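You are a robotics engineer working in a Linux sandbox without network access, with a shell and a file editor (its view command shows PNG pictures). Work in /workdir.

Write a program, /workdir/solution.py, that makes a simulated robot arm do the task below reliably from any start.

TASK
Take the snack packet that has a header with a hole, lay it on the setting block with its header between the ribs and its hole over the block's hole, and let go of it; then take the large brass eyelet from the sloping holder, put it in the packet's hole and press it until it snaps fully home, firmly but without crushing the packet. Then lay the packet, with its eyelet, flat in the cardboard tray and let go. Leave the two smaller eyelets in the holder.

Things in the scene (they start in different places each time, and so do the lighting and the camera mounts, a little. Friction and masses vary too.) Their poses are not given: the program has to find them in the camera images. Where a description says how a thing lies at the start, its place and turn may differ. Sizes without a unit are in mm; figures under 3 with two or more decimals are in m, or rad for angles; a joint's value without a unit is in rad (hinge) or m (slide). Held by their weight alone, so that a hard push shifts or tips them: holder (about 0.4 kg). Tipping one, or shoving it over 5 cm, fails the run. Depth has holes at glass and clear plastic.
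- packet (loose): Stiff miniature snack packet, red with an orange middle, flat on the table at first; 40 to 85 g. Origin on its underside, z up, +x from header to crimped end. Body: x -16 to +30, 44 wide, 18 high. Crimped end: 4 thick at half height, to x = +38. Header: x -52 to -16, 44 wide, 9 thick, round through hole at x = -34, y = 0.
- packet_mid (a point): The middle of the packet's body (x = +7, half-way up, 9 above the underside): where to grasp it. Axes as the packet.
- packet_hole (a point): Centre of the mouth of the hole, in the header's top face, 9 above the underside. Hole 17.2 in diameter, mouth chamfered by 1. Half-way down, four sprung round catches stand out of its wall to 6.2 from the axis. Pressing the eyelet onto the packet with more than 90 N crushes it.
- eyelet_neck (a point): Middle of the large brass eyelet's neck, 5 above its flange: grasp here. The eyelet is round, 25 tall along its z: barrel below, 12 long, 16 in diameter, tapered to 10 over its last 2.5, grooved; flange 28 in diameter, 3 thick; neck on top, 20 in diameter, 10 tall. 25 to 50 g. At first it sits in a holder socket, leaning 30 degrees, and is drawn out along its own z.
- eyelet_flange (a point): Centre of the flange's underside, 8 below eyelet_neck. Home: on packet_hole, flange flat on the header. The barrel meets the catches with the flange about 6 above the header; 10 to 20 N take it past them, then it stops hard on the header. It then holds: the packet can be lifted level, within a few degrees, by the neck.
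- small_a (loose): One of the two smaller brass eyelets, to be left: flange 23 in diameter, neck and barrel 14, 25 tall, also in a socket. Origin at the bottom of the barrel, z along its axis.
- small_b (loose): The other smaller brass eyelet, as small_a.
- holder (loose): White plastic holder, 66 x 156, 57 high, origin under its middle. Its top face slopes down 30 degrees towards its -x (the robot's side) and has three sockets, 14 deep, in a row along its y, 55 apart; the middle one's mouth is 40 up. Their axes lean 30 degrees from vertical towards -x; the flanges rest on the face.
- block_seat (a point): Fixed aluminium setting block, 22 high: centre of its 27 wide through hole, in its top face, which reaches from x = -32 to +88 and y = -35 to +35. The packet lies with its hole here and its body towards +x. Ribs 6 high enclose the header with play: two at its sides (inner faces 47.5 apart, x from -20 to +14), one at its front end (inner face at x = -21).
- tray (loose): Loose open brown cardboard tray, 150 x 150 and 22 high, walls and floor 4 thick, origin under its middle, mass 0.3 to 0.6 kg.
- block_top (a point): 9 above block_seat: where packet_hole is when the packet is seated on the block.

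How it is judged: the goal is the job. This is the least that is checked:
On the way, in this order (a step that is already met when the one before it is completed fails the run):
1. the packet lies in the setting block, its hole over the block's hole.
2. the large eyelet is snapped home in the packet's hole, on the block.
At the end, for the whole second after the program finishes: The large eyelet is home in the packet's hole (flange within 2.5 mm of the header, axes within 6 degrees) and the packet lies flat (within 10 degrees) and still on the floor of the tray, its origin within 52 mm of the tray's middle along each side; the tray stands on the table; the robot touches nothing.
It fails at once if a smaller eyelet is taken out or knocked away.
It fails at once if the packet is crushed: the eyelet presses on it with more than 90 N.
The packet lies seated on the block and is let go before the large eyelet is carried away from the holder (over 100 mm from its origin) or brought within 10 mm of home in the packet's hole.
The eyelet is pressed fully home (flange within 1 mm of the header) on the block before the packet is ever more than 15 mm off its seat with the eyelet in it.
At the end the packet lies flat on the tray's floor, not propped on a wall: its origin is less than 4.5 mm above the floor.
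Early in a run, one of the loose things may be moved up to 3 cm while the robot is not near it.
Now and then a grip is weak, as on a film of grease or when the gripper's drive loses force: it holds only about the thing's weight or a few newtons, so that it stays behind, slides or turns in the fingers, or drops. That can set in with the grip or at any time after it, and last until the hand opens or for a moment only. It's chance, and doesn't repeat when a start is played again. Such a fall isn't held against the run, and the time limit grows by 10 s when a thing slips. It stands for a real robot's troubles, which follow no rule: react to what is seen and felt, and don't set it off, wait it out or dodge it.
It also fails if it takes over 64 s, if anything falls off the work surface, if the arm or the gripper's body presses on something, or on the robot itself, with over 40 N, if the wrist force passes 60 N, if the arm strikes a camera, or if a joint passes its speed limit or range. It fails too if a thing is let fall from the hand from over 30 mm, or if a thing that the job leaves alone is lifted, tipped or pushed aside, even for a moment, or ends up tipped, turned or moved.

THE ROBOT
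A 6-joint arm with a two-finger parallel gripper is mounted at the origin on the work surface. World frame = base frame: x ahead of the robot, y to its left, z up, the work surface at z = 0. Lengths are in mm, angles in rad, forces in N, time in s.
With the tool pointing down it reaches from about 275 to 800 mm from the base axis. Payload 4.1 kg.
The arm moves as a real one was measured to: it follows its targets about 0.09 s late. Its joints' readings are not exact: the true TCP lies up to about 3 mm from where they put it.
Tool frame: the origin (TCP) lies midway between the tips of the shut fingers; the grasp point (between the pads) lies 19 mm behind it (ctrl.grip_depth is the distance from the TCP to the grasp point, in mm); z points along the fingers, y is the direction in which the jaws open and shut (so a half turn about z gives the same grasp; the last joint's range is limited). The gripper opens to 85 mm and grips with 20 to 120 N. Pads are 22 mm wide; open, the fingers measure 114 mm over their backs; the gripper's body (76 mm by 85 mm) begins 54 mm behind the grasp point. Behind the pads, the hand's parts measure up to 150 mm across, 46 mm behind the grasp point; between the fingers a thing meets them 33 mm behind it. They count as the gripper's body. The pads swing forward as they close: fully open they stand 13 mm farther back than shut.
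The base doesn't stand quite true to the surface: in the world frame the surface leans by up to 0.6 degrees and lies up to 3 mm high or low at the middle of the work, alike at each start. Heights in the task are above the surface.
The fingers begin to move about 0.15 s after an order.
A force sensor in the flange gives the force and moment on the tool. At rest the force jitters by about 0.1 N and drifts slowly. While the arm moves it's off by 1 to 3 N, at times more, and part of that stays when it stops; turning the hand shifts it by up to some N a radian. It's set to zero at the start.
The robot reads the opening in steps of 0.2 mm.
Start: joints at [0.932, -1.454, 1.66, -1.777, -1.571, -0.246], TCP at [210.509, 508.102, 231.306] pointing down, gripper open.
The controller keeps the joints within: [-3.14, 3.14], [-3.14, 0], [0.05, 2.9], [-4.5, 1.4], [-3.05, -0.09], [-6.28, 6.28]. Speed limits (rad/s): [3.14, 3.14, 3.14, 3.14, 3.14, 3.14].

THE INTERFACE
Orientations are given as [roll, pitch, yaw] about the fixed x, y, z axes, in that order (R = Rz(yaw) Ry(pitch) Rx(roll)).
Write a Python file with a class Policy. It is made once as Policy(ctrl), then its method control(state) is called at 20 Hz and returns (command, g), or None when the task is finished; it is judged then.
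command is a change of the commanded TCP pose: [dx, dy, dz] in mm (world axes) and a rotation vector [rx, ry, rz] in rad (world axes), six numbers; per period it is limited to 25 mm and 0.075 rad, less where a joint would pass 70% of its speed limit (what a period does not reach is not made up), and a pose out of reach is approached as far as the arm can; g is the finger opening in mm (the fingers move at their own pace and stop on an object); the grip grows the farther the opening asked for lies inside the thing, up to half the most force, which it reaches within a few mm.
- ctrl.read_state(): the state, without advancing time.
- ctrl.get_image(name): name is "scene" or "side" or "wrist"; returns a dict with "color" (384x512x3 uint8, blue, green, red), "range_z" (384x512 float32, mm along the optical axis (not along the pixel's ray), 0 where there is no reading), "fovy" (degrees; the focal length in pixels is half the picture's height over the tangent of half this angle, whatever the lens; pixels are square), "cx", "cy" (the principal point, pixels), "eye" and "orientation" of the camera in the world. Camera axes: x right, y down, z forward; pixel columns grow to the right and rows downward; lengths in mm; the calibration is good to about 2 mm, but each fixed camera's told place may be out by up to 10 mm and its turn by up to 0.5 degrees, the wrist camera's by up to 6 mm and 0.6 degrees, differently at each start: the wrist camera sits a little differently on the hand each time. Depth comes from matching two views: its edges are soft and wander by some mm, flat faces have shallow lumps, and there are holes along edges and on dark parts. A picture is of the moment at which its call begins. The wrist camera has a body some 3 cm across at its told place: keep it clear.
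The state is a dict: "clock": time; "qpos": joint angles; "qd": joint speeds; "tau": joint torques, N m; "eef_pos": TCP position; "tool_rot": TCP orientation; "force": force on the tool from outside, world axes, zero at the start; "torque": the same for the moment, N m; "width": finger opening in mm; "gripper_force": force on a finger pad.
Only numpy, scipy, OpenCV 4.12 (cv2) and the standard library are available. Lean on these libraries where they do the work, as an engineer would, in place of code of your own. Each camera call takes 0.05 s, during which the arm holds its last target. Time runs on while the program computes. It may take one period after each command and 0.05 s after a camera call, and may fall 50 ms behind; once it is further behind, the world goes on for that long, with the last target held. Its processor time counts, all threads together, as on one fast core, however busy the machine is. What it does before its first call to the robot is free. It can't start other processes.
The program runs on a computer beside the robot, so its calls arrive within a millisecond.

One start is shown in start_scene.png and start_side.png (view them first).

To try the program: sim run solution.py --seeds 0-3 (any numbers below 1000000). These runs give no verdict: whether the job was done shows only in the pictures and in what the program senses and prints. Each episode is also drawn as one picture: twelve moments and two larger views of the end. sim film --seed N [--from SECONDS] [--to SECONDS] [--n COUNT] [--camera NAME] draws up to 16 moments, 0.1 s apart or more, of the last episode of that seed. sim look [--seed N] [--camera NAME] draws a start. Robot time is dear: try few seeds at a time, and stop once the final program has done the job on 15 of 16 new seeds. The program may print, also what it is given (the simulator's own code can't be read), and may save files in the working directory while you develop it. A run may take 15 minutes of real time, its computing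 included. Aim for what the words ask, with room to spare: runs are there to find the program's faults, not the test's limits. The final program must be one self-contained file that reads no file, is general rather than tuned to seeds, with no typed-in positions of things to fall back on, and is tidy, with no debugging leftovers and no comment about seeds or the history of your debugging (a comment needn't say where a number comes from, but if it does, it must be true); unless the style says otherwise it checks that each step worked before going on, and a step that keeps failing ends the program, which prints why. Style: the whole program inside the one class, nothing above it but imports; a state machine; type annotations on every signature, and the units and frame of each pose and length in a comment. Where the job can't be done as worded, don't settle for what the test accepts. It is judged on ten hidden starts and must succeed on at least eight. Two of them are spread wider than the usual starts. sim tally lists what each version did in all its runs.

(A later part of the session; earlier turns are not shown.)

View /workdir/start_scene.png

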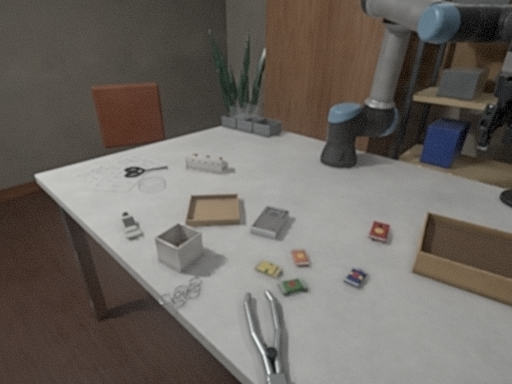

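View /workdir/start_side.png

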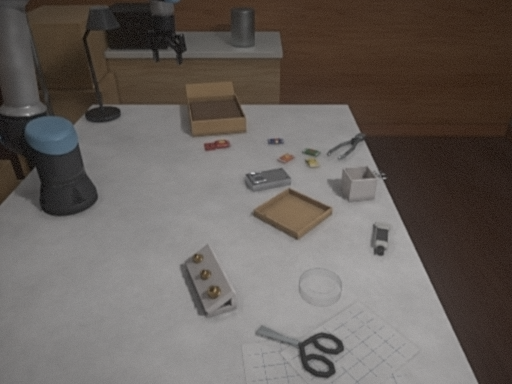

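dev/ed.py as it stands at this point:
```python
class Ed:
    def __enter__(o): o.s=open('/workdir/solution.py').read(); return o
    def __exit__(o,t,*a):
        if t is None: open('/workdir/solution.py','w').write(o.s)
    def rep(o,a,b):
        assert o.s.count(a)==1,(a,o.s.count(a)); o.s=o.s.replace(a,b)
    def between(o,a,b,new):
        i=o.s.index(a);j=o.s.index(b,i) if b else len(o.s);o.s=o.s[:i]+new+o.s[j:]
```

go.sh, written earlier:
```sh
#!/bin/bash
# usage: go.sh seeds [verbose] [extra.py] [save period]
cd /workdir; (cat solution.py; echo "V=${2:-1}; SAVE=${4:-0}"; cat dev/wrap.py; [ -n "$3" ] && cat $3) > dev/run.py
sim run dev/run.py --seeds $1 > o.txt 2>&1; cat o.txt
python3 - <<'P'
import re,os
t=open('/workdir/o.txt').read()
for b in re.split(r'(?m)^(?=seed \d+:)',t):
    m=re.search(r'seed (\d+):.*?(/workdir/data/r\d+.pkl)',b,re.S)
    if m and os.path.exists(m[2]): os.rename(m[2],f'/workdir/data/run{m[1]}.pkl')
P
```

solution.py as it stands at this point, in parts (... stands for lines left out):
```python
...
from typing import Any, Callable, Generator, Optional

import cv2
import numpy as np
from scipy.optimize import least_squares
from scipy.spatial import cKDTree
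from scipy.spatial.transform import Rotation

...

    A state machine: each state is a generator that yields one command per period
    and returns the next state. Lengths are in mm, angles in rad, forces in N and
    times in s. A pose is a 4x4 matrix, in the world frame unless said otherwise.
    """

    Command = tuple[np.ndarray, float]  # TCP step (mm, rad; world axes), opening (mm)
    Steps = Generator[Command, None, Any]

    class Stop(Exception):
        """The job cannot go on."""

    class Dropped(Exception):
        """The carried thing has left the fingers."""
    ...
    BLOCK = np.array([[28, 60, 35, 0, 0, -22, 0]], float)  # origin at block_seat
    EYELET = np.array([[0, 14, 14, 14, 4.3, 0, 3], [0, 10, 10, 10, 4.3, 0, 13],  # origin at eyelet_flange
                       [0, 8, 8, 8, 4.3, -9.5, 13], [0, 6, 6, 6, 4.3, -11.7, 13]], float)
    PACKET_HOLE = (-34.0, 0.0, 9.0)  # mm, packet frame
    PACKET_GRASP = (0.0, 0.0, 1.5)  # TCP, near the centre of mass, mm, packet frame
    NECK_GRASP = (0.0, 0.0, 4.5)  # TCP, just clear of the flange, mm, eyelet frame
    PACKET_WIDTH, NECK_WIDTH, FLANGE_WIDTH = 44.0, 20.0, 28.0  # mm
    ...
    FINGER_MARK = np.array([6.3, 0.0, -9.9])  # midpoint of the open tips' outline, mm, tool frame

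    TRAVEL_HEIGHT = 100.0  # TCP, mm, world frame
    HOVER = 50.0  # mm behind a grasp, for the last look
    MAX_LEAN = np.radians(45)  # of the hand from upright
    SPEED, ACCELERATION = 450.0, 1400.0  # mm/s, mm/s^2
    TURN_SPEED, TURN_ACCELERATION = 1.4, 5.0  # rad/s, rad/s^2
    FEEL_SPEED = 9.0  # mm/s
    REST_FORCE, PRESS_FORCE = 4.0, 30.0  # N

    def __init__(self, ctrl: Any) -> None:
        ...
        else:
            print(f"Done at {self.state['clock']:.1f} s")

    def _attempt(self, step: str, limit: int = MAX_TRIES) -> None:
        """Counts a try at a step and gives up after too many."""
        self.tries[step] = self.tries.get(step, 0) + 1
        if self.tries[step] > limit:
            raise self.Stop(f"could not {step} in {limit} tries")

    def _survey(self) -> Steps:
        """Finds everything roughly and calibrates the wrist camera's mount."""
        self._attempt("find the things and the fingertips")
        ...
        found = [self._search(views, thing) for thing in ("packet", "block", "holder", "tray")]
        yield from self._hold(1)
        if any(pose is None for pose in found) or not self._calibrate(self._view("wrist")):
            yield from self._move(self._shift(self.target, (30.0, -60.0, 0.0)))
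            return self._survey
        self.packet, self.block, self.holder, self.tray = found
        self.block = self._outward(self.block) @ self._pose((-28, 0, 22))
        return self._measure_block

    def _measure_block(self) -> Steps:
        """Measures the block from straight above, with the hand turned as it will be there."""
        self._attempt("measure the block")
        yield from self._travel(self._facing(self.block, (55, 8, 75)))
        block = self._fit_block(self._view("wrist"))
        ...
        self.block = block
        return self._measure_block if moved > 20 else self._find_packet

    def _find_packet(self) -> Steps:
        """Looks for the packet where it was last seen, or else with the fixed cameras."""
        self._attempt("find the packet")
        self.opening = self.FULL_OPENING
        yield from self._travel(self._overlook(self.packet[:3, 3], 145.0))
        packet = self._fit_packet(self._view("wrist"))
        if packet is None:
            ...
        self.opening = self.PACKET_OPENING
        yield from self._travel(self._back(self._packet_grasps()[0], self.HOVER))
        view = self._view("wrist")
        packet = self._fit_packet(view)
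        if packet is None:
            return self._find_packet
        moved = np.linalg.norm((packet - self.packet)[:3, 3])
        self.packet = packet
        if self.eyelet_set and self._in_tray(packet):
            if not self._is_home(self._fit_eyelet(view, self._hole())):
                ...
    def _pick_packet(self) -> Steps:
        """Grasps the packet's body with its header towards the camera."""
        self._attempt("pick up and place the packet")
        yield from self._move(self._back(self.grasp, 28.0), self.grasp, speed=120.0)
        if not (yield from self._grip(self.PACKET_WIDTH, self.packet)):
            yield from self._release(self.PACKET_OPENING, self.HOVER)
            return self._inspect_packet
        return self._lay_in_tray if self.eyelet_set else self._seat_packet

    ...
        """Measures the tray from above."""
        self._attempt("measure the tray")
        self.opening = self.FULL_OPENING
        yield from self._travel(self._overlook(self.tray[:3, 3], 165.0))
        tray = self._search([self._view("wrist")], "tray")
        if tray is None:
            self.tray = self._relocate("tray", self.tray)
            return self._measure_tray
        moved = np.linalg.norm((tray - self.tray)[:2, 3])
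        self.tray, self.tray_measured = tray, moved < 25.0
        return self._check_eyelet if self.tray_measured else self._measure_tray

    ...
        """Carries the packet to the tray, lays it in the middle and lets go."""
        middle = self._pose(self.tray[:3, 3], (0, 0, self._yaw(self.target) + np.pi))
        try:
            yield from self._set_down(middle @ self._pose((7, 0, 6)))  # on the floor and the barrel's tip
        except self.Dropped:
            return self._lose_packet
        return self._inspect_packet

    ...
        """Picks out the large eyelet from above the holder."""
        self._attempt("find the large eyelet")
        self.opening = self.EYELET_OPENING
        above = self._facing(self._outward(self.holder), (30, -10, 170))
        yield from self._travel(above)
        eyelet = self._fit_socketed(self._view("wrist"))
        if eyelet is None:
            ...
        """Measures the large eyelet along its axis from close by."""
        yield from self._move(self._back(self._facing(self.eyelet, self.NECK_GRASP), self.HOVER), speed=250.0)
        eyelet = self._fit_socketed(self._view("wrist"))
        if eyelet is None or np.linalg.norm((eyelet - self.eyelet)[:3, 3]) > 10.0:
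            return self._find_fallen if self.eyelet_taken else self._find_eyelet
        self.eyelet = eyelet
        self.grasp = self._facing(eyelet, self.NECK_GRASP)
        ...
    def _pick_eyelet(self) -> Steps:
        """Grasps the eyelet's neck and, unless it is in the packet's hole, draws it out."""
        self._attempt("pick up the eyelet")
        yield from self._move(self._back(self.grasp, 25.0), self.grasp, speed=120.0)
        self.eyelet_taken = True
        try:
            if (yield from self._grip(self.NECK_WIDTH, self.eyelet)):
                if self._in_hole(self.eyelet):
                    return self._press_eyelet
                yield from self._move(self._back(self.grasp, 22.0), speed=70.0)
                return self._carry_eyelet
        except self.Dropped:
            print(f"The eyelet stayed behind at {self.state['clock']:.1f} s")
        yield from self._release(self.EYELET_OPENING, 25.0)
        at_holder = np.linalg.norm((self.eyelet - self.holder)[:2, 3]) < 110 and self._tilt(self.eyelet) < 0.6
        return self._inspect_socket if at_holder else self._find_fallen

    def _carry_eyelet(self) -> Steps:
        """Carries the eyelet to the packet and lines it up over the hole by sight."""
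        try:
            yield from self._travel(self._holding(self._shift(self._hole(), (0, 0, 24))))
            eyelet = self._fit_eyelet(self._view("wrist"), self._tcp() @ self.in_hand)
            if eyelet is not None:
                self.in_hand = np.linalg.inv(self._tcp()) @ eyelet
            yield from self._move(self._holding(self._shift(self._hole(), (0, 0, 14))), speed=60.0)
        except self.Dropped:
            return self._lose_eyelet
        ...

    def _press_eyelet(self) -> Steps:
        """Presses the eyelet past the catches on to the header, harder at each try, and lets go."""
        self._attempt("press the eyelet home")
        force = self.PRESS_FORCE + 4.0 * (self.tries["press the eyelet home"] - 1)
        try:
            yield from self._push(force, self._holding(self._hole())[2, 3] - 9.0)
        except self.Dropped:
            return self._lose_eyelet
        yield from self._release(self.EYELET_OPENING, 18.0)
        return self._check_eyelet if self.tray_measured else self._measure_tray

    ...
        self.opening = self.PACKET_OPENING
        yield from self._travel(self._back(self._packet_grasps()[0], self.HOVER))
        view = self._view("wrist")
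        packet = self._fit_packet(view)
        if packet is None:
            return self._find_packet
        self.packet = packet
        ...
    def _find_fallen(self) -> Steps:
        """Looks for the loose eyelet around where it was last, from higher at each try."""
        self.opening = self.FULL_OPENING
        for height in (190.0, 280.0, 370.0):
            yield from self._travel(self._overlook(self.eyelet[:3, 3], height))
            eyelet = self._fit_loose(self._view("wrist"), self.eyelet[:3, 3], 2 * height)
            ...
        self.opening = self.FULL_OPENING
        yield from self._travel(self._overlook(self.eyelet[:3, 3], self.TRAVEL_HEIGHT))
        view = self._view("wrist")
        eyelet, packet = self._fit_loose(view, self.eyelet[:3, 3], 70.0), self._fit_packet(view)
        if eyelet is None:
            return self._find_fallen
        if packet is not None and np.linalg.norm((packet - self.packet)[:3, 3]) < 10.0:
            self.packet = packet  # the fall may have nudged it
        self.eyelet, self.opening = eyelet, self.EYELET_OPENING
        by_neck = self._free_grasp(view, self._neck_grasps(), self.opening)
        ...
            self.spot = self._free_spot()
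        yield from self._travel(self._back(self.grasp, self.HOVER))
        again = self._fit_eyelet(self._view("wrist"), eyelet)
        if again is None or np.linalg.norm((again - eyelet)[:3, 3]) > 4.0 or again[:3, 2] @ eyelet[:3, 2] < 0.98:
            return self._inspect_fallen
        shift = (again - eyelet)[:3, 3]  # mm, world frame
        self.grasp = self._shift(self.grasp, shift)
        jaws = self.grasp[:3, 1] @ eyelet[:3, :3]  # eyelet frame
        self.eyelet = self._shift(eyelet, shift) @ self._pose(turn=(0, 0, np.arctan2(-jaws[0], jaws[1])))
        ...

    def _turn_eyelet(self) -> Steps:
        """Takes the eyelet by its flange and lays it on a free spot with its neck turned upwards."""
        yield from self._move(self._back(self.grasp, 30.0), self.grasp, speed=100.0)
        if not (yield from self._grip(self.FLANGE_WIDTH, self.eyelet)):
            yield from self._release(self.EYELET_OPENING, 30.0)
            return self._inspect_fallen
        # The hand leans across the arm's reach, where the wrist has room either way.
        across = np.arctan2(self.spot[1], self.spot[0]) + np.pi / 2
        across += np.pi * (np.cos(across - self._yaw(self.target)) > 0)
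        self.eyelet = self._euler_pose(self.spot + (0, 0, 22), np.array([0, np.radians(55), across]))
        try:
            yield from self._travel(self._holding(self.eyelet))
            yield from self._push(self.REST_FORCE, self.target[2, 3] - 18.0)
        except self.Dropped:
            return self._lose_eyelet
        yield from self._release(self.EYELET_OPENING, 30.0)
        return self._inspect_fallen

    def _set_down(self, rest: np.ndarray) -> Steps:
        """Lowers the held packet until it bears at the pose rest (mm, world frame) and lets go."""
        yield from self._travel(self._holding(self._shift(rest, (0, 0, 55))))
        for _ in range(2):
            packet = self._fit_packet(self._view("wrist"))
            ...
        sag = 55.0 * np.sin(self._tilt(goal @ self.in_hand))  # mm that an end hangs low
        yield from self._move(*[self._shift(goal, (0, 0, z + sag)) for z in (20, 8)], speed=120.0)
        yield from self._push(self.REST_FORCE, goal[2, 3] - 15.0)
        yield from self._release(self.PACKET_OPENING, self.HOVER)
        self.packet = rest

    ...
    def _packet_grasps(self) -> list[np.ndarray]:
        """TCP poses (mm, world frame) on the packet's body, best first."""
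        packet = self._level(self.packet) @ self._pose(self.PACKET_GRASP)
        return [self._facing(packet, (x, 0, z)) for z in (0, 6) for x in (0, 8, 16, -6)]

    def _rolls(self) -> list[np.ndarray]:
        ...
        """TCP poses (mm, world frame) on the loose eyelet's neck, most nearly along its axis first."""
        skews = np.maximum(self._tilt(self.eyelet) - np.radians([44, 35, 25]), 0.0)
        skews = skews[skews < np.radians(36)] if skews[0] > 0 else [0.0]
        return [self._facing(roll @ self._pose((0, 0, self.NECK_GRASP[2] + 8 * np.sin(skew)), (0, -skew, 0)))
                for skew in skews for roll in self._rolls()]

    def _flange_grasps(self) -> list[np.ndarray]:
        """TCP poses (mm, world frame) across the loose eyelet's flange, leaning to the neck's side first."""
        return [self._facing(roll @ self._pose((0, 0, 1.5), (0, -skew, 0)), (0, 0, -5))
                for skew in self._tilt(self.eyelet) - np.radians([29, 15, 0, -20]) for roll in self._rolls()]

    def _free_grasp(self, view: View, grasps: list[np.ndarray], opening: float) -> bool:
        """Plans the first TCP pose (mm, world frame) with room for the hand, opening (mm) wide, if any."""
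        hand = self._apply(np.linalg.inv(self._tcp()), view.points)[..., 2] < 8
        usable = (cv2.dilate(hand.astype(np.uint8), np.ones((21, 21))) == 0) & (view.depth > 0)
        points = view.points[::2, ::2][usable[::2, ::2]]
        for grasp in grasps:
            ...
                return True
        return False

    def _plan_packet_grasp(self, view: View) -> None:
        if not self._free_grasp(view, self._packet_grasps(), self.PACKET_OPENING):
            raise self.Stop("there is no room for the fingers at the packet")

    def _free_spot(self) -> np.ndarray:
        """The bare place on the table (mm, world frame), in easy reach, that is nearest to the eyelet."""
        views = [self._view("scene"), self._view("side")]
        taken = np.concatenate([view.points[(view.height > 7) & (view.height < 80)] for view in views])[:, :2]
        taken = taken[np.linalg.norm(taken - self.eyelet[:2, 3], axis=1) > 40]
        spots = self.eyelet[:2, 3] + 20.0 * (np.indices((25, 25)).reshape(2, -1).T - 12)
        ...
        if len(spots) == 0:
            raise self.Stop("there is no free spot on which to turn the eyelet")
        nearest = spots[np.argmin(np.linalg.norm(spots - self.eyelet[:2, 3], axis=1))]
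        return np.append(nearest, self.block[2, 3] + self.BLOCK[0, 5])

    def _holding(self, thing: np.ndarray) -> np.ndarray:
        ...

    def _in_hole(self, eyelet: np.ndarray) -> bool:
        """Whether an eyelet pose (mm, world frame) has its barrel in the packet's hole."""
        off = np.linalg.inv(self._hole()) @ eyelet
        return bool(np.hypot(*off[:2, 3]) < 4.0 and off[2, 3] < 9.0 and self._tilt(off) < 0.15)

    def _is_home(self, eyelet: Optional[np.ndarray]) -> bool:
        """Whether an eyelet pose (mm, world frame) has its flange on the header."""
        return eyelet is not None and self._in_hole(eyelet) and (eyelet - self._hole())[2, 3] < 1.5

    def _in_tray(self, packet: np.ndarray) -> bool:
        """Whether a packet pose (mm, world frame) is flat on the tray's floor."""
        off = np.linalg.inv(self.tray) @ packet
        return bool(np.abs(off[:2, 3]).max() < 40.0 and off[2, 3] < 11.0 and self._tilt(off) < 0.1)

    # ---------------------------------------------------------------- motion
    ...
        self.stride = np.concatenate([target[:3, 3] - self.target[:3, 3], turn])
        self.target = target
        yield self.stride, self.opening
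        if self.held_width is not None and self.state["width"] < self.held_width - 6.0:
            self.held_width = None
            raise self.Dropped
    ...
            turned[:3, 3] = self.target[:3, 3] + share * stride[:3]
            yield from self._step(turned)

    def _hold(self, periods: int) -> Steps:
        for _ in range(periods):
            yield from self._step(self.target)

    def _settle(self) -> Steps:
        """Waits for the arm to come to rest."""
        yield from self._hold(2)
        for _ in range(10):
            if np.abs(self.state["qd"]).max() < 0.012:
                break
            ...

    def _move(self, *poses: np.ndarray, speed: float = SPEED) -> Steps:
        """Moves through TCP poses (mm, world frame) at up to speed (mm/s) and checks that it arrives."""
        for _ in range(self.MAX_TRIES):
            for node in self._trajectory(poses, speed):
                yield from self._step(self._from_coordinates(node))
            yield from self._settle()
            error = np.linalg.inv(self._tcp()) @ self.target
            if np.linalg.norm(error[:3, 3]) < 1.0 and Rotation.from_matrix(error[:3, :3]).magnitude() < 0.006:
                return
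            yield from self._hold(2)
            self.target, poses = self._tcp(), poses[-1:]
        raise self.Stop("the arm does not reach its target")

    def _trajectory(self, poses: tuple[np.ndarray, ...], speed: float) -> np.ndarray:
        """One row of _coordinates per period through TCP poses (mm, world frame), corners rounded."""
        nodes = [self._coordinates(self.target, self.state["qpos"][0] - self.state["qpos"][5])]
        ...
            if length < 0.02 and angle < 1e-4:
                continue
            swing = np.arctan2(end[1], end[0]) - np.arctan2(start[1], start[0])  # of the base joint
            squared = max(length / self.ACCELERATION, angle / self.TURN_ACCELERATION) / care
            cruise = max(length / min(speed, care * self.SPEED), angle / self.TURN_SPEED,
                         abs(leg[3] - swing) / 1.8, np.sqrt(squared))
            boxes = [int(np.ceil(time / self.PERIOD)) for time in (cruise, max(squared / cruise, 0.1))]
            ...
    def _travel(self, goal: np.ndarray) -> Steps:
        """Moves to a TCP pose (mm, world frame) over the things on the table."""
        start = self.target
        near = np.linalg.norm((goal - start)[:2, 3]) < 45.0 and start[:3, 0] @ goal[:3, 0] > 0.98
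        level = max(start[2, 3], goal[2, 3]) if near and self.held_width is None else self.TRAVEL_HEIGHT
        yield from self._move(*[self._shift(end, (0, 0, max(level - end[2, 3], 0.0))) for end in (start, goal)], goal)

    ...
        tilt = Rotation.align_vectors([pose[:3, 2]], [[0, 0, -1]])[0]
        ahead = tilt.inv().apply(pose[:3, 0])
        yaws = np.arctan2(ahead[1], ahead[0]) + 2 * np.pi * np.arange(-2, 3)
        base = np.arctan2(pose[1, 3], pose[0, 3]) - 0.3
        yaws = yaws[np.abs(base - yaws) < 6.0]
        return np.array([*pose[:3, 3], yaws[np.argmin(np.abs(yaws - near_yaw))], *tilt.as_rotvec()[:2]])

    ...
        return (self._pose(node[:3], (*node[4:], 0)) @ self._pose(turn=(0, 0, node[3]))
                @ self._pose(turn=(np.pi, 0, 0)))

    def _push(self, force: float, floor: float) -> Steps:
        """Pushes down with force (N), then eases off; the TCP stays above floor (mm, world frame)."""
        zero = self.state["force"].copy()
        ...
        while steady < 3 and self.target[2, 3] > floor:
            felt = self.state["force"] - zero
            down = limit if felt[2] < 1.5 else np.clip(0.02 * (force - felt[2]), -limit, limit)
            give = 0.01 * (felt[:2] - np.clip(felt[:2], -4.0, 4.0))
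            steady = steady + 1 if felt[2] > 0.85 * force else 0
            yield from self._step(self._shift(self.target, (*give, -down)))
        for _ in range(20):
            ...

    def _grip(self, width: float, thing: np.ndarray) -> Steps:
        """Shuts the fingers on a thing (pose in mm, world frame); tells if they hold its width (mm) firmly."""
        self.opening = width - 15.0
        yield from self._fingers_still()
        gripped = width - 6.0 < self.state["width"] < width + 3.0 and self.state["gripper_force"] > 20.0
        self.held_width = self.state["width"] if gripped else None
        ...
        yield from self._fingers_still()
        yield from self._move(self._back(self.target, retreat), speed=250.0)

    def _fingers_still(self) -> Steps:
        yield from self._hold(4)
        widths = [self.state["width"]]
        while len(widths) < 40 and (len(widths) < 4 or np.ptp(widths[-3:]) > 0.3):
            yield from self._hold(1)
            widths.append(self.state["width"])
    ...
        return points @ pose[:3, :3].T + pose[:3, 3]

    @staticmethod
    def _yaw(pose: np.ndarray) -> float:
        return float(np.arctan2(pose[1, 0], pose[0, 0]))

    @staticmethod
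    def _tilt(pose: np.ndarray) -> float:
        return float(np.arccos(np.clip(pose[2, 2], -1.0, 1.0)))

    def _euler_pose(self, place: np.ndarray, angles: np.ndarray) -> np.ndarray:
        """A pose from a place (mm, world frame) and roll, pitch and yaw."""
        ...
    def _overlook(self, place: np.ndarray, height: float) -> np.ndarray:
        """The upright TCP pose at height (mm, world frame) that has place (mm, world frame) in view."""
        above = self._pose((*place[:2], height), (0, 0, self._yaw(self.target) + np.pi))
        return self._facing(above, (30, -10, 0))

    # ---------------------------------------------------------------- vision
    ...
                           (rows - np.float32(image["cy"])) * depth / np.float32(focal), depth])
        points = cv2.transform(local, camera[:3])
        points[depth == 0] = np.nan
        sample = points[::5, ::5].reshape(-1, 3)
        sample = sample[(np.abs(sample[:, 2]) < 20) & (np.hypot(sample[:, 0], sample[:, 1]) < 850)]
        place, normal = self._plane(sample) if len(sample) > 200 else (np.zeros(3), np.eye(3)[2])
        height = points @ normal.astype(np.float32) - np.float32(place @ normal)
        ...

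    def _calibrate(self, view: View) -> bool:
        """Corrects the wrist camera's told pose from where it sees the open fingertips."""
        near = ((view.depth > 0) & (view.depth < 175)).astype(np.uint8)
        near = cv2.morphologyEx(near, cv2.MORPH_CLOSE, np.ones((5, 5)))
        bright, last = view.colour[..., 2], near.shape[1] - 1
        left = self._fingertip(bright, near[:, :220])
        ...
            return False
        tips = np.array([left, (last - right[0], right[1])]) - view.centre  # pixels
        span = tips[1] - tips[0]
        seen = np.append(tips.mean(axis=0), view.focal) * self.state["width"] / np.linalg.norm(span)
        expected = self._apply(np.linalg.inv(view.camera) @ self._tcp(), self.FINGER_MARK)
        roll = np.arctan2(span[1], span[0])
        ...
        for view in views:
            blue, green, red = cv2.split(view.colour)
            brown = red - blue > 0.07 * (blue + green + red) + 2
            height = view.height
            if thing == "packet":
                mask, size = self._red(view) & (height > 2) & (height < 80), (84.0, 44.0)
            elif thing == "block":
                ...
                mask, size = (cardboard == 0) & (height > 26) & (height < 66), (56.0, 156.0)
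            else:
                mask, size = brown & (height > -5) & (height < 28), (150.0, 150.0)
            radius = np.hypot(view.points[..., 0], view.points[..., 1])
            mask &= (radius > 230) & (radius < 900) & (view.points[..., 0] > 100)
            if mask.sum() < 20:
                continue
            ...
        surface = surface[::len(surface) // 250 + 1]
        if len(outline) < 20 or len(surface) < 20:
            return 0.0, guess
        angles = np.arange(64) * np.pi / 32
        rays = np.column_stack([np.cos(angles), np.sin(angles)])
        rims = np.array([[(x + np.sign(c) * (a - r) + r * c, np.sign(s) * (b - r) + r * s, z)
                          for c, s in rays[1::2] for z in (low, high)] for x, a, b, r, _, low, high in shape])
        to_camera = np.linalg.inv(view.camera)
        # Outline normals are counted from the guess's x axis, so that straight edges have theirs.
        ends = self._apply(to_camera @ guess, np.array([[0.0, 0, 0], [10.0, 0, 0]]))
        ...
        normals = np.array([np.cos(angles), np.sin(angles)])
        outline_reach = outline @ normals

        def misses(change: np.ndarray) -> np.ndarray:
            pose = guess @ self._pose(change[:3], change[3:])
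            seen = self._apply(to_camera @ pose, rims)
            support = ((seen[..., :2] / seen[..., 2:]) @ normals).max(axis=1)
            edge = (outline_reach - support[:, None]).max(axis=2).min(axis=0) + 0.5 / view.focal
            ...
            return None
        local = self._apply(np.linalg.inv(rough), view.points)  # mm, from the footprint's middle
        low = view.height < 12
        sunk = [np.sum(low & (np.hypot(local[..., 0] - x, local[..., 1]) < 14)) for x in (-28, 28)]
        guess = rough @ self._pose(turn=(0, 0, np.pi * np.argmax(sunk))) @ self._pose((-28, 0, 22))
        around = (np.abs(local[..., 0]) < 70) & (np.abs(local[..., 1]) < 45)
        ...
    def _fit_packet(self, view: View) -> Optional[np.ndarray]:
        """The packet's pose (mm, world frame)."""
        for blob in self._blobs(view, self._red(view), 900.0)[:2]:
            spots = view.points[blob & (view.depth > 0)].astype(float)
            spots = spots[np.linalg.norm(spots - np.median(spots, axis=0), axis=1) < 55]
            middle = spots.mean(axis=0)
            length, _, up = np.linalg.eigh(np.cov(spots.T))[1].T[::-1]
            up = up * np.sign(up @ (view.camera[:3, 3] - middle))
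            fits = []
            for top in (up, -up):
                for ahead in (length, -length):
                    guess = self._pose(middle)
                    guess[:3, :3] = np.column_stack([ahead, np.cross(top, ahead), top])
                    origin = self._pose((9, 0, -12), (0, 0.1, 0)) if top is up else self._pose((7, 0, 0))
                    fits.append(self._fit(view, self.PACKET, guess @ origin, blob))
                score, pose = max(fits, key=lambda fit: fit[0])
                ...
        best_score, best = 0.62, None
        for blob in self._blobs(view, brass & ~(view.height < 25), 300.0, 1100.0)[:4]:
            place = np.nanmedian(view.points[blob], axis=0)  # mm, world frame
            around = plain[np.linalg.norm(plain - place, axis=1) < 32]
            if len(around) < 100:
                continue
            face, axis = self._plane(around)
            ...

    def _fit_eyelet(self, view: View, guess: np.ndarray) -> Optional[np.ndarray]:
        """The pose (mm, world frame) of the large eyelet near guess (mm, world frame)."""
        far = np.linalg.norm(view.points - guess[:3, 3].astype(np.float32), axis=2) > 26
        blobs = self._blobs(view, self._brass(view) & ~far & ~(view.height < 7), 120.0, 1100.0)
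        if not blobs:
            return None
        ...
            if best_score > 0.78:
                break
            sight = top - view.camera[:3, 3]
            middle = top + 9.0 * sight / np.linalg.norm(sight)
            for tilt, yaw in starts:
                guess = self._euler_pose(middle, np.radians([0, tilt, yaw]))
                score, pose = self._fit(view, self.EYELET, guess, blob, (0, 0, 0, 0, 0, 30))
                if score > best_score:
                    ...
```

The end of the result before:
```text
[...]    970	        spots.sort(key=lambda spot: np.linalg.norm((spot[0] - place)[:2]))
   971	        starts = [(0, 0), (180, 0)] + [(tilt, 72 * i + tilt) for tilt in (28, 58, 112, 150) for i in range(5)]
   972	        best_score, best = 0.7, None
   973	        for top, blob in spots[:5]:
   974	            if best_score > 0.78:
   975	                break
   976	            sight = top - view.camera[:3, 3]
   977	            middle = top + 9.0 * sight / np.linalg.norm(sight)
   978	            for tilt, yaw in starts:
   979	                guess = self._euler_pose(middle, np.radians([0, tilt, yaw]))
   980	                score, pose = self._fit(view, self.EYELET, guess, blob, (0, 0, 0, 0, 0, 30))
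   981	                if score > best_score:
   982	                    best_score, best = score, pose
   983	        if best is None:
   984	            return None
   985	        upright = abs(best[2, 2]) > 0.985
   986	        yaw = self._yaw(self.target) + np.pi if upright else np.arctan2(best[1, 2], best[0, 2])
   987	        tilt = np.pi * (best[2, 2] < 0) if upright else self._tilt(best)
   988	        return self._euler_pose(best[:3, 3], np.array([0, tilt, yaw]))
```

```bash
cd /workdir/dev; python3 - <<'E'
from ed import Ed
with Ed() as e:
    e.rep("import numpy as np\n","import numpy as np\nfrom numpy.typing import ArrayLike\n")
    for n in ("place","turn","offset","stiffness"): e.s=e.s.replace(f"{n}: Any",f"{n}: ArrayLike")
    e.rep('''    times in s. A pose is a 4x4 matrix, in the world frame unless said otherwise.
''','''    times in s. A pose is a 4x4 matrix, in the world frame unless said otherwise.

    survey > measure_block > find_packet > inspect_packet > pick_packet > seat_packet
    > inspect_packet > find_eyelet > inspect_socket > pick_eyelet > carry_eyelet
    > press_eyelet > measure_tray > check_eyelet > pick_packet > lay_in_tray > inspect_packet

    After a slip: lose_packet > find_packet, or lose_eyelet > find_fallen
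    > inspect_fallen (> turn_eyelet > inspect_fallen) > pick_eyelet.
''')
    e.rep('''    PACKET_HOLE =''','''    BLOCK_SEAT = (-28.0, 0.0, 22.0)  # mm from the middle of the block's underside, block's axes
    PACKET_HOLE =''')
    e.rep('''    PACKET_GRASP = (0.0, 0.0, 1.5)  # TCP, near the centre of mass, mm, packet frame''','''    PACKET_GRASP = (0.0, 0.0, 1.5)  # TCP, towards the header to balance it, mm, packet frame''')
    e.rep('''    HOVER = 50.0  # mm behind a grasp, for the last look
    MAX_LEAN = np.radians(45)  # of the hand from upright
''','''    HOVER = 50.0  # mm behind a grasp along the fingers, for the last look
    APPROACH = 26.0  # mm behind a grasp along the fingers, from where the way in is straight
    MAX_LEAN = np.radians(45)  # rad, of the hand from upright
''')
    e.rep('''    FEEL_SPEED = 9.0  # mm/s
''','''    NEAR_SPEED, FEEL_SPEED = 120.0, 9.0  # mm/s
''')
    e.rep('''    def _attempt(self, step: str, limit: int = MAX_TRIES) -> None:
        """Counts a try at a step and gives up after too many."""''','''    def _attempt(self, step: str, limit: int = MAX_TRIES) -> int:
        """Counts a try at a step, gives up after too many, and returns how many came before."""''')
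    e.rep('''in {limit} tries")
''','''in {limit} tries")
        return self.tries[step] - 1
''')
    e.rep("(30.0, -60.0, 0.0)))\n","(30, -60, 0)))  # mm, world frame\n")
    e.rep("self._outward(self.block) @ self._pose((-28, 0, 22))","self._outward(self.block) @ self._pose(self.BLOCK_SEAT)")
    e.between('''        self._attempt("measure the block")''','''    def _find_packet(''','''        height = 75.0 + 15.0 * self._attempt("measure the block")  # TCP, mm, block frame
        yield from self._travel(self._facing(self.block, (55, 8, height)))
        block = self._fit_block(self._view("wrist"))
        if block is None:
            return self._measure_block
        moved = np.linalg.norm((block - self.block)[:2, 3])  # mm
        self.block = block
        return self._measure_block if moved > 25.0 else self._find_packet

''')
    e.rep('''        self._attempt("find the packet")
''','''        height = 145.0 + 35.0 * self._attempt("find the packet")  # TCP, mm, world frame
''')
    e.rep("self.packet[:3, 3], 145.0)","self.packet[:3, 3], height)")
    e.rep("        moved = np.linalg.norm((packet - self.packet)[:3, 3])\n","        moved = np.linalg.norm((packet - self.packet)[:3, 3])  # mm\n")
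    e.rep("yield from self._move(self._back(self.grasp, 28.0), self.grasp, speed=120.0)","yield from self._approach()")
    e.rep("yield from self._move(self._back(self.grasp, 25.0), self.grasp, speed=120.0)","yield from self._approach()")
    e.rep("yield from self._move(self._back(self.grasp, 30.0), self.grasp, speed=100.0)","yield from self._approach()")
    e.rep('''    def _push(''','''    def _approach(self) -> Steps:
        """Moves the open hand in to the planned grasp."""
        yield from self._move(self._back(self.grasp, self.APPROACH), self.grasp, speed=self.NEAR_SPEED)

    def _push(''')
    e.rep("self.tray[:3, 3], 165.0))","self.tray[:3, 3], 165.0))  # mm, world frame")
    e.rep("        moved = np.linalg.norm((tray - self.tray)[:2, 3])\n","        moved = np.linalg.norm((tray - self.tray)[:2, 3])  # mm\n")
    e.rep('''        try:
            yield from self._set_down(middle @ self._pose((7, 0, 6)))  # on the floor and the barrel's tip
''','''        rest = middle @ self._pose((7, 0, 6))  # mm from the tray's origin: centred, the barrel on the floor
        try:
            yield from self._set_down(rest)
''')
    e.rep('''        above = self._facing(self._outward(self.holder), (30, -10, 170))
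        yield from self._travel(above)''','''        yield from self._travel(self._facing(self._outward(self.holder), (30, -10, 170)))  # mm, holder frame''')
    e.rep("[:3, 3]) > 10.0:\n            return self._find_fallen if","[:3, 3]) > 10.0:  # mm\n            return self._find_fallen if")
    e.rep("self._back(self.grasp, 22.0), speed=70.0)","self._back(self.grasp, self.APPROACH), speed=70.0)")
    e.rep('''        yield from self._release(self.EYELET_OPENING, 25.0)
        at_holder = np.linalg.norm((self.eyelet - self.holder)[:2, 3]) < 110 and self._tilt(self.eyelet) < 0.6
        return self._inspect_socket if at_holder else self._find_fallen''','''        yield from self._release(self.EYELET_OPENING, self.APPROACH)
        from_holder = np.linalg.norm((self.eyelet - self.holder)[:2, 3])  # mm
        return self._inspect_socket if from_holder < 110.0 and self._tilt(self.eyelet) < 0.6 else self._find_fallen''')
    e.rep('''        try:
            yield from self._travel(self._holding(self._shift(self._hole(), (0, 0, 24))))''','''        above, mouth = (self._shift(self._hole(), (0, 0, z)) for z in (24, 14))  # flange, mm, world frame
        try:
            yield from self._travel(self._holding(above))''')
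    e.rep("self._holding(self._shift(self._hole(), (0, 0, 14))), speed","self._holding(mouth), speed")
    e.rep('''        self._attempt("press the eyelet home")
        force = self.PRESS_FORCE + 4.0 * (self.tries["press the eyelet home"] - 1)
''','''        force = self.PRESS_FORCE + 4.0 * self._attempt("press the eyelet home")  # N
        floor = self._holding(self._hole())[2, 3] - 13.0  # mm, world frame; the neck may slide in the fingers
''')
    e.rep("self._push(force, self._holding(self._hole())[2, 3] - 9.0)","self._push(force, floor)")
    e.rep("self._release(self.EYELET_OPENING, 18.0)","self._release(self.EYELET_OPENING, self.APPROACH)")
    e.s=e.s.replace("self._release(self.EYELET_OPENING, 30.0)","self._release(self.EYELET_OPENING, self.APPROACH)")
    e.rep("(190.0, 280.0, 370.0):","(190.0, 280.0, 370.0):  # TCP, mm, world frame")
    e.rep('''        eyelet, packet = self._fit_loose(view, self.eyelet[:3, 3], 70.0), self._fit_packet(view)
''','''        eyelet = self._fit_loose(view, self.eyelet[:3, 3], 70.0)  # mm
''')
    e.rep('''        if packet is not None and np.linalg.norm((packet - self.packet)[:3, 3]) < 10.0:
''','''        packet = self._fit_packet(view)
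        if packet is not None and np.linalg.norm((packet - self.packet)[:3, 3]) < 10.0:  # mm
''')
    e.rep('''        if again is None or np.linalg.norm((again - eyelet)[:3, 3]) > 4.0 or again[:3, 2] @ eyelet[:3, 2] < 0.98:
            return self._inspect_fallen
        shift = (again - eyelet)[:3, 3]  # mm, world frame
''','''        if again is None:
            return self._inspect_fallen
        shift = (again - eyelet)[:3, 3]  # mm, world frame
        if np.linalg.norm(shift) > 4.0 or again[:3, 2] @ eyelet[:3, 2] < 0.98:
            return self._inspect_fallen
''')
    e.rep('''        self.eyelet = self._euler_pose(self.spot + (0, 0, 22), np.array([0, np.radians(55), across]))
''','''        above = self.spot + (0, 0, 22)  # flange, mm, world frame
        self.eyelet = self._euler_pose(above, np.array([0, np.radians(55), across]))
''')
    e.rep("self.target[2, 3] - 18.0)","self.target[2, 3] - 18.0)  # mm, world frame")
    e.between("        yield from self._travel(self._holding(self._shift(rest, (0, 0, 55))))","        yield from self._release(self.PACKET_OPENING, self.HOVER)\n        self.packet = rest",'''        above = self._shift(rest, (0, 0, 55))  # mm, world frame
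        yield from self._travel(self._holding(above))
        for _ in range(2):  # the packet may have slid or turned about the jaws' axis
            packet = self._fit_packet(self._view("wrist"))
            if packet is not None and packet[:3, 1] @ self.target[:3, 1] > 0.95 and packet[2, 2] > 0:
                self.in_hand = np.linalg.inv(self._tcp()) @ packet
            if self._tilt(self.target @ self.in_hand) < 0.08:
                break
            yield from self._move(self._holding(above))
        goal = self._holding(rest)
        sag = 55.0 * np.sin(self._tilt(goal @ self.in_hand))  # mm that an end hangs low
        descent = [self._shift(goal, (0, 0, z + sag)) for z in (20, 8)]  # mm, world frame
        yield from self._move(*descent, speed=self.NEAR_SPEED)
        yield from self._push(self.REST_FORCE, goal[2, 3] - 15.0)  # mm, world frame
''')
    e.rep("for x in (0, 8, 16, -6)]","for x in (0, 8, 16, -6)]  # mm, packet's axes")
    e.rep('''        return [self._facing(roll @ self._pose((0, 0, self.NECK_GRASP[2] + 8 * np.sin(skew)), (0, -skew, 0)))
''','''        corner = 8.0  # mm from the TCP to a fingertip's corner, which must clear the flange
        return [self._facing(roll @ self._pose((0, 0, self.NECK_GRASP[2] + corner * np.sin(skew)), (0, -skew, 0)))
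''')
    e.rep('''        return [self._facing(roll @ self._pose((0, 0, 1.5), (0, -skew, 0)), (0, 0, -5))
''','''        middle, beyond = (0, 0, 1.5), (0, 0, -5)  # mm: the flange's middle in the eyelet frame, the TCP from it
        return [self._facing(roll @ self._pose(middle, (0, -skew, 0)), beyond)
''')
    e.rep("[..., 2] < 8\n","[..., 2] < 8  # mm, tool frame\n")
    e.rep('''    def _plan_packet_grasp(self, view: View) -> None:
''','''    def _plan_packet_grasp(self, view: View) -> None:
        """Plans the packet's grasp, or gives up if there is none."""
''')
    e.rep('''        taken = np.concatenate([view.points[(view''','''        # Things that stand on the table and a grid of candidates, as x and y in mm, world frame.
        taken = np.concatenate([view.points[(view''')
    e.rep("self.block[2, 3] + self.BLOCK[0, 5]","self.block[2, 3] - self.BLOCK_SEAT[2]")
    e.rep("        off = np.linalg.inv(self._hole()) @ eyelet\n","        off = np.linalg.inv(self._hole()) @ eyelet  # mm, hole's frame\n")
    e.rep("[2, 3] < 1.5\n","[2, 3] < 1.5  # mm\n")
    e.rep('''        off = np.linalg.inv(self.tray) @ packet
        return bool(np.abs(off[:2, 3]).max() < 40.0 and off[2, 3] < 11.0 and self._tilt(off) < 0.1)''','''        off = np.linalg.inv(self.tray) @ packet  # mm, tray frame
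        lean = self._tilt(off @ self._pose(turn=(0, -0.05, 0)))  # rad, beyond what the barrel's tip causes
        return bool(np.abs(off[:2, 3]).max() < 40.0 and off[2, 3] < 11.0 and lean < 0.05)''')
    e.rep("self.held_width - 6.0:","self.held_width - 6.0:  # mm")
    e.rep('''    def _hold(self, periods: int) -> Steps:
''','''    def _hold(self, periods: int) -> Steps:
        """Keeps the present target."""
''')
    e.between("        for _ in range(self.MAX_TRIES):\n            for node","            yield from self._hold(2)\n            self.target, poses",'''        for _ in range(self.MAX_TRIES):
            force, fastest = self.state["force"].copy(), 0.0
            for node in self._trajectory(poses, speed):
                yield from self._step(self._from_coordinates(node))
                fastest = max(fastest, np.abs(self.state["qd"]).max())
            yield from self._settle()
            error = np.linalg.inv(self._tcp()) @ self.target  # mm, tool frame
            if np.linalg.norm(error[:3, 3]) < 1.0 and Rotation.from_matrix(error[:3, :3]).magnitude() < 0.006:
                return
            if fastest < 2.0 and np.linalg.norm(self.state["force"] - force) > 8.0:
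                return  # held back by a contact, not by the joints' speed limit: push no harder
''')
    e.rep('''            squared = max(length / self.ACCELERATION, angle / self.TURN_ACCELERATION) / care
''','''            # A trapezoid of speed is one box as long as the cruise (s) smoothed by one as long as the ramp.
            squared = max(length / self.ACCELERATION, angle / self.TURN_ACCELERATION) / care  # cruise times ramp
''')
    e.rep("start[:3, 0] @ goal[:3, 0] > 0.98\n","start[:3, 0] @ goal[:3, 0] > 0.98  # mm\n")
    e.rep("pose[0, 3]) - 0.3\n","pose[0, 3]) - 0.3  # about the base joint's angle\n")
    e.rep("np.clip(felt[:2], -4.0, 4.0))\n","np.clip(felt[:2], -4.0, 4.0))  # mm, world frame\n")
    e.rep("        self.opening = width - 15.0\n","        self.opening = width - 15.0  # mm\n")
    e.rep('''    def _fingers_still(self) -> Steps:
''','''    def _fingers_still(self) -> Steps:
        """Waits for the fingers to start and to stop."""
''')
    e.rep('widths = [self.state["width"]]\n','widths = [self.state["width"]]  # mm\n')
    e.rep('''    def _yaw(pose: np.ndarray) -> float:
''','''    def _yaw(pose: np.ndarray) -> float:
        """The heading (rad) of a pose's x axis in its parent frame."""
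''')
    e.rep('''    def _tilt(pose: np.ndarray) -> float:
''','''    def _tilt(pose: np.ndarray) -> float:
        """The angle (rad) between a pose's z axis and its parent frame's."""
''')
    e.rep("self._facing(above, (30, -10, 0))","self._facing(above, (30, -10, 0))  # mm, axes of above")
    e.rep("        sample = points[::5, ::5].reshape(-1, 3)\n","        sample = points[::5, ::5].reshape(-1, 3)  # mm, world frame\n")
    e.rep("(view.depth < 175)).astype(np.uint8)\n","(view.depth < 175)).astype(np.uint8)  # mm, camera frame\n")
    e.rep('''        seen = np.append(''','''        # The tips' midpoint in mm, camera frame: its distance follows from how far apart they look.
        seen = np.append(''')
    e.rep('''            height = view.height
''','''            height = view.height  # mm above the table; size is the footprint in mm
''')
    e.rep("view.points[..., 0], view.points[..., 1])\n","view.points[..., 0], view.points[..., 1])  # mm, world frame\n")
    e.rep('''        angles = np.arange(64) * np.pi / 32
        rays = np.column_stack([np.cos(angles), np.sin(angles)])
        rims = np.array([[(x + np.sign(c) * (a - r) + r * c, np.sign(s) * (b - r) + r * s, z)
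                          for c, s in rays[1::2] for z in (low, high)] for x, a, b, r, _, low, high in shape])
''','''        around = (np.arange(32) + 0.5) * np.pi / 16
        rims = np.array([[(x + np.sign(c) * (a - r) + r * c, np.sign(s) * (b - r) + r * s, z)  # mm, shape's frame
                          for c, s in zip(np.cos(around), np.sin(around)) for z in (low, high)]
                         for x, a, b, r, _, low, high in shape])
''')
    e.rep('''        def misses(change: np.ndarray) -> np.ndarray:
''','''        def misses(change: np.ndarray) -> np.ndarray:
            """Residuals (mm) for a shift (mm) and turn (rad) in the guess's frame."""
''')
    e.rep("for x in (-28, 28)]","\n                for x in (self.BLOCK_SEAT[0], -self.BLOCK_SEAT[0])]")
    e.rep("< 14)) \n","< 14))\n")
    e.rep("@ self._pose((-28, 0, 22))","@ self._pose(self.BLOCK_SEAT)")
    e.rep("            spots = view.points[blob & (view.depth > 0)].astype(float)\n","            spots = view.points[blob & (view.depth > 0)].astype(float)  # mm, world frame\n")
    e.rep("            for top in (up, -up):\n","            for top in (up, -up):  # face up, or else on its back\n")
    e.rep("                    origin = self._pose((9","                    # The packet's origin from the middle of what shows, mm, axes of guess.\n                    origin = self._pose((9")
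    e.rep("axis=1) < 32]\n","axis=1) < 32]  # mm: the holder's face\n")
    e.rep("axis=2) > 26\n","axis=2) > 26  # mm\n")
    e.rep("middle = top + 9.0 * sight / np.linalg.norm(sight)\n            for tilt, yaw in starts:\n","middle = top + 9.0 * sight / np.linalg.norm(sight)  # mm, world frame\n            for tilt, yaw in starts:  # degrees\n")
E
cd ..; awk 'length>120{print FNR}' solution.py; python3 -m pyflakes solution.py 2>&1 | head -3; cp solution.py dev/v1.py
cat > dev/sum.py <<'E'
import re
t=open('/workdir/o.txt').read()
for b in re.split(r'(?m)^(?=seed \d+:)',t)[1:]:
    L=b.splitlines();print(L[0][:34],L[1][-42:],'|','; '.join(l.strip() for l in L if re.match(r'\s*(The |Stop|Done|Trace|\w*Error)',l)))
    st=[l.split()[1] for l in L if re.match(r'\s+[\d.]+ _\w+$',l)]
    blk=[re.search(r'blk (\[.*?\]) (\[.*?\])',l) for l in L if 'blk' in l];h=[re.search(r'hole (\[.*?\])',l)[1] for l in L if '| hole' in l]
    print('     states',len(st),'None',sum('None' in l for l in L),'seat',*[m[1] for m in blk[-2:]],'eyelet',*h[-3:])
E
dev/go.sh 100-107 1 >/dev/null; python3 dev/sum.py
```

```text
seed 100: ran (31.94 s, 0.39 s of  ): {'wrist_N': 30.16, 'joint_speed': 0.62} | Done at 30.5 s
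     states 20 None 0 seat [-0.7  0.4 -0.3] [-0.6  0.1 -0.2] eyelet [-0.2  0.4 24.1] [-0.4 -0.1  0.3] [-0.7 -0.2  0.1]
seed 101: ran (30.69 s, 0.34 s of  ): {'wrist_N': 29.35, 'joint_speed': 0.59} | Done at 29.3 s
     states 20 None 0 seat [ 0.   0.3 -0.1] [ 1.2  0.7 -0.2] eyelet [-0.3 -0.  23.4] [-0.8 -0.4  0.1] [-1.1 -0.2 -0.1]
seed 102: ran (34.35 s, 0.45 s of  ): {'wrist_N': 29.48, 'joint_speed': 0.58} | Done at 32.9 s
     states 20 None 0 seat [-0.3  0.1 -0.2] [ 0.2 -0.  -0.5] eyelet [-0.5  0.  23.5] [-0.2 -0.1  0.2] [-0.8 -0.4  0.1]
seed 103: ran (33.91 s, 0.31 s of  ): {'wrist_N': 27.96, 'joint_speed': 0.59} | Done at 32.5 s
     states 21 None 0 seat [-0.1  0.  -0.3] [ 0.9  0.  -0.2] eyelet [-0.5 -0.2 23.3] [-0.6 -0.  -0.1] [-0.8 -0.1 -0. ]
seed 104: ran (31.7 s, 0.35 s of i ): {'wrist_N': 28.05, 'joint_speed': 0.59} | Done at 30.3 s
     states 20 None 0 seat [ 0.1  0.6 -0.4] [ 0.8  0.7 -0.1] eyelet [-0.3 -0.  23.7] [-0.7 -0.2 -0.1] [-0.8 -0.3  0.1]
seed 105: ran (31.46 s, 0.36 s of  ): {'wrist_N': 28.78, 'joint_speed': 0.58} | Done at 30.0 s
     states 20 None 0 seat [ 0.1  0.1 -0.4] [ 0.8 -0.5 -0.4] eyelet [-0.4  0.2 23.5] [-0.4  0.2  0.1] [-0.6  0.1  0.1]
seed 106: ran (32.48 s, 0.43 s of  ): {'wrist_N': 29.83, 'joint_speed': 0.67} | Done at 31.1 s
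     states 21 None 0 seat [ 0.1  0.  -0.4] [ 0.8 -0.4 -0.2] eyelet [ 0.1 -0.  23.5] [-1.1 -0.2 -0.2] [-1.   0.1  0.2]
seed 107: ran (31.64 s, 0.34 s of  t): {'wrist_N': 29.67, 'joint_speed': 0.6} | Done at 30.2 s
     states 20 None 0 seat [-1.2 -0.4 -0.6] [-1.5 -0.7 -0.6] eyelet [-0.3 -0.5 23.3] [0.4 0.1 0. ] [-0.4 -0.3  0. ]
```

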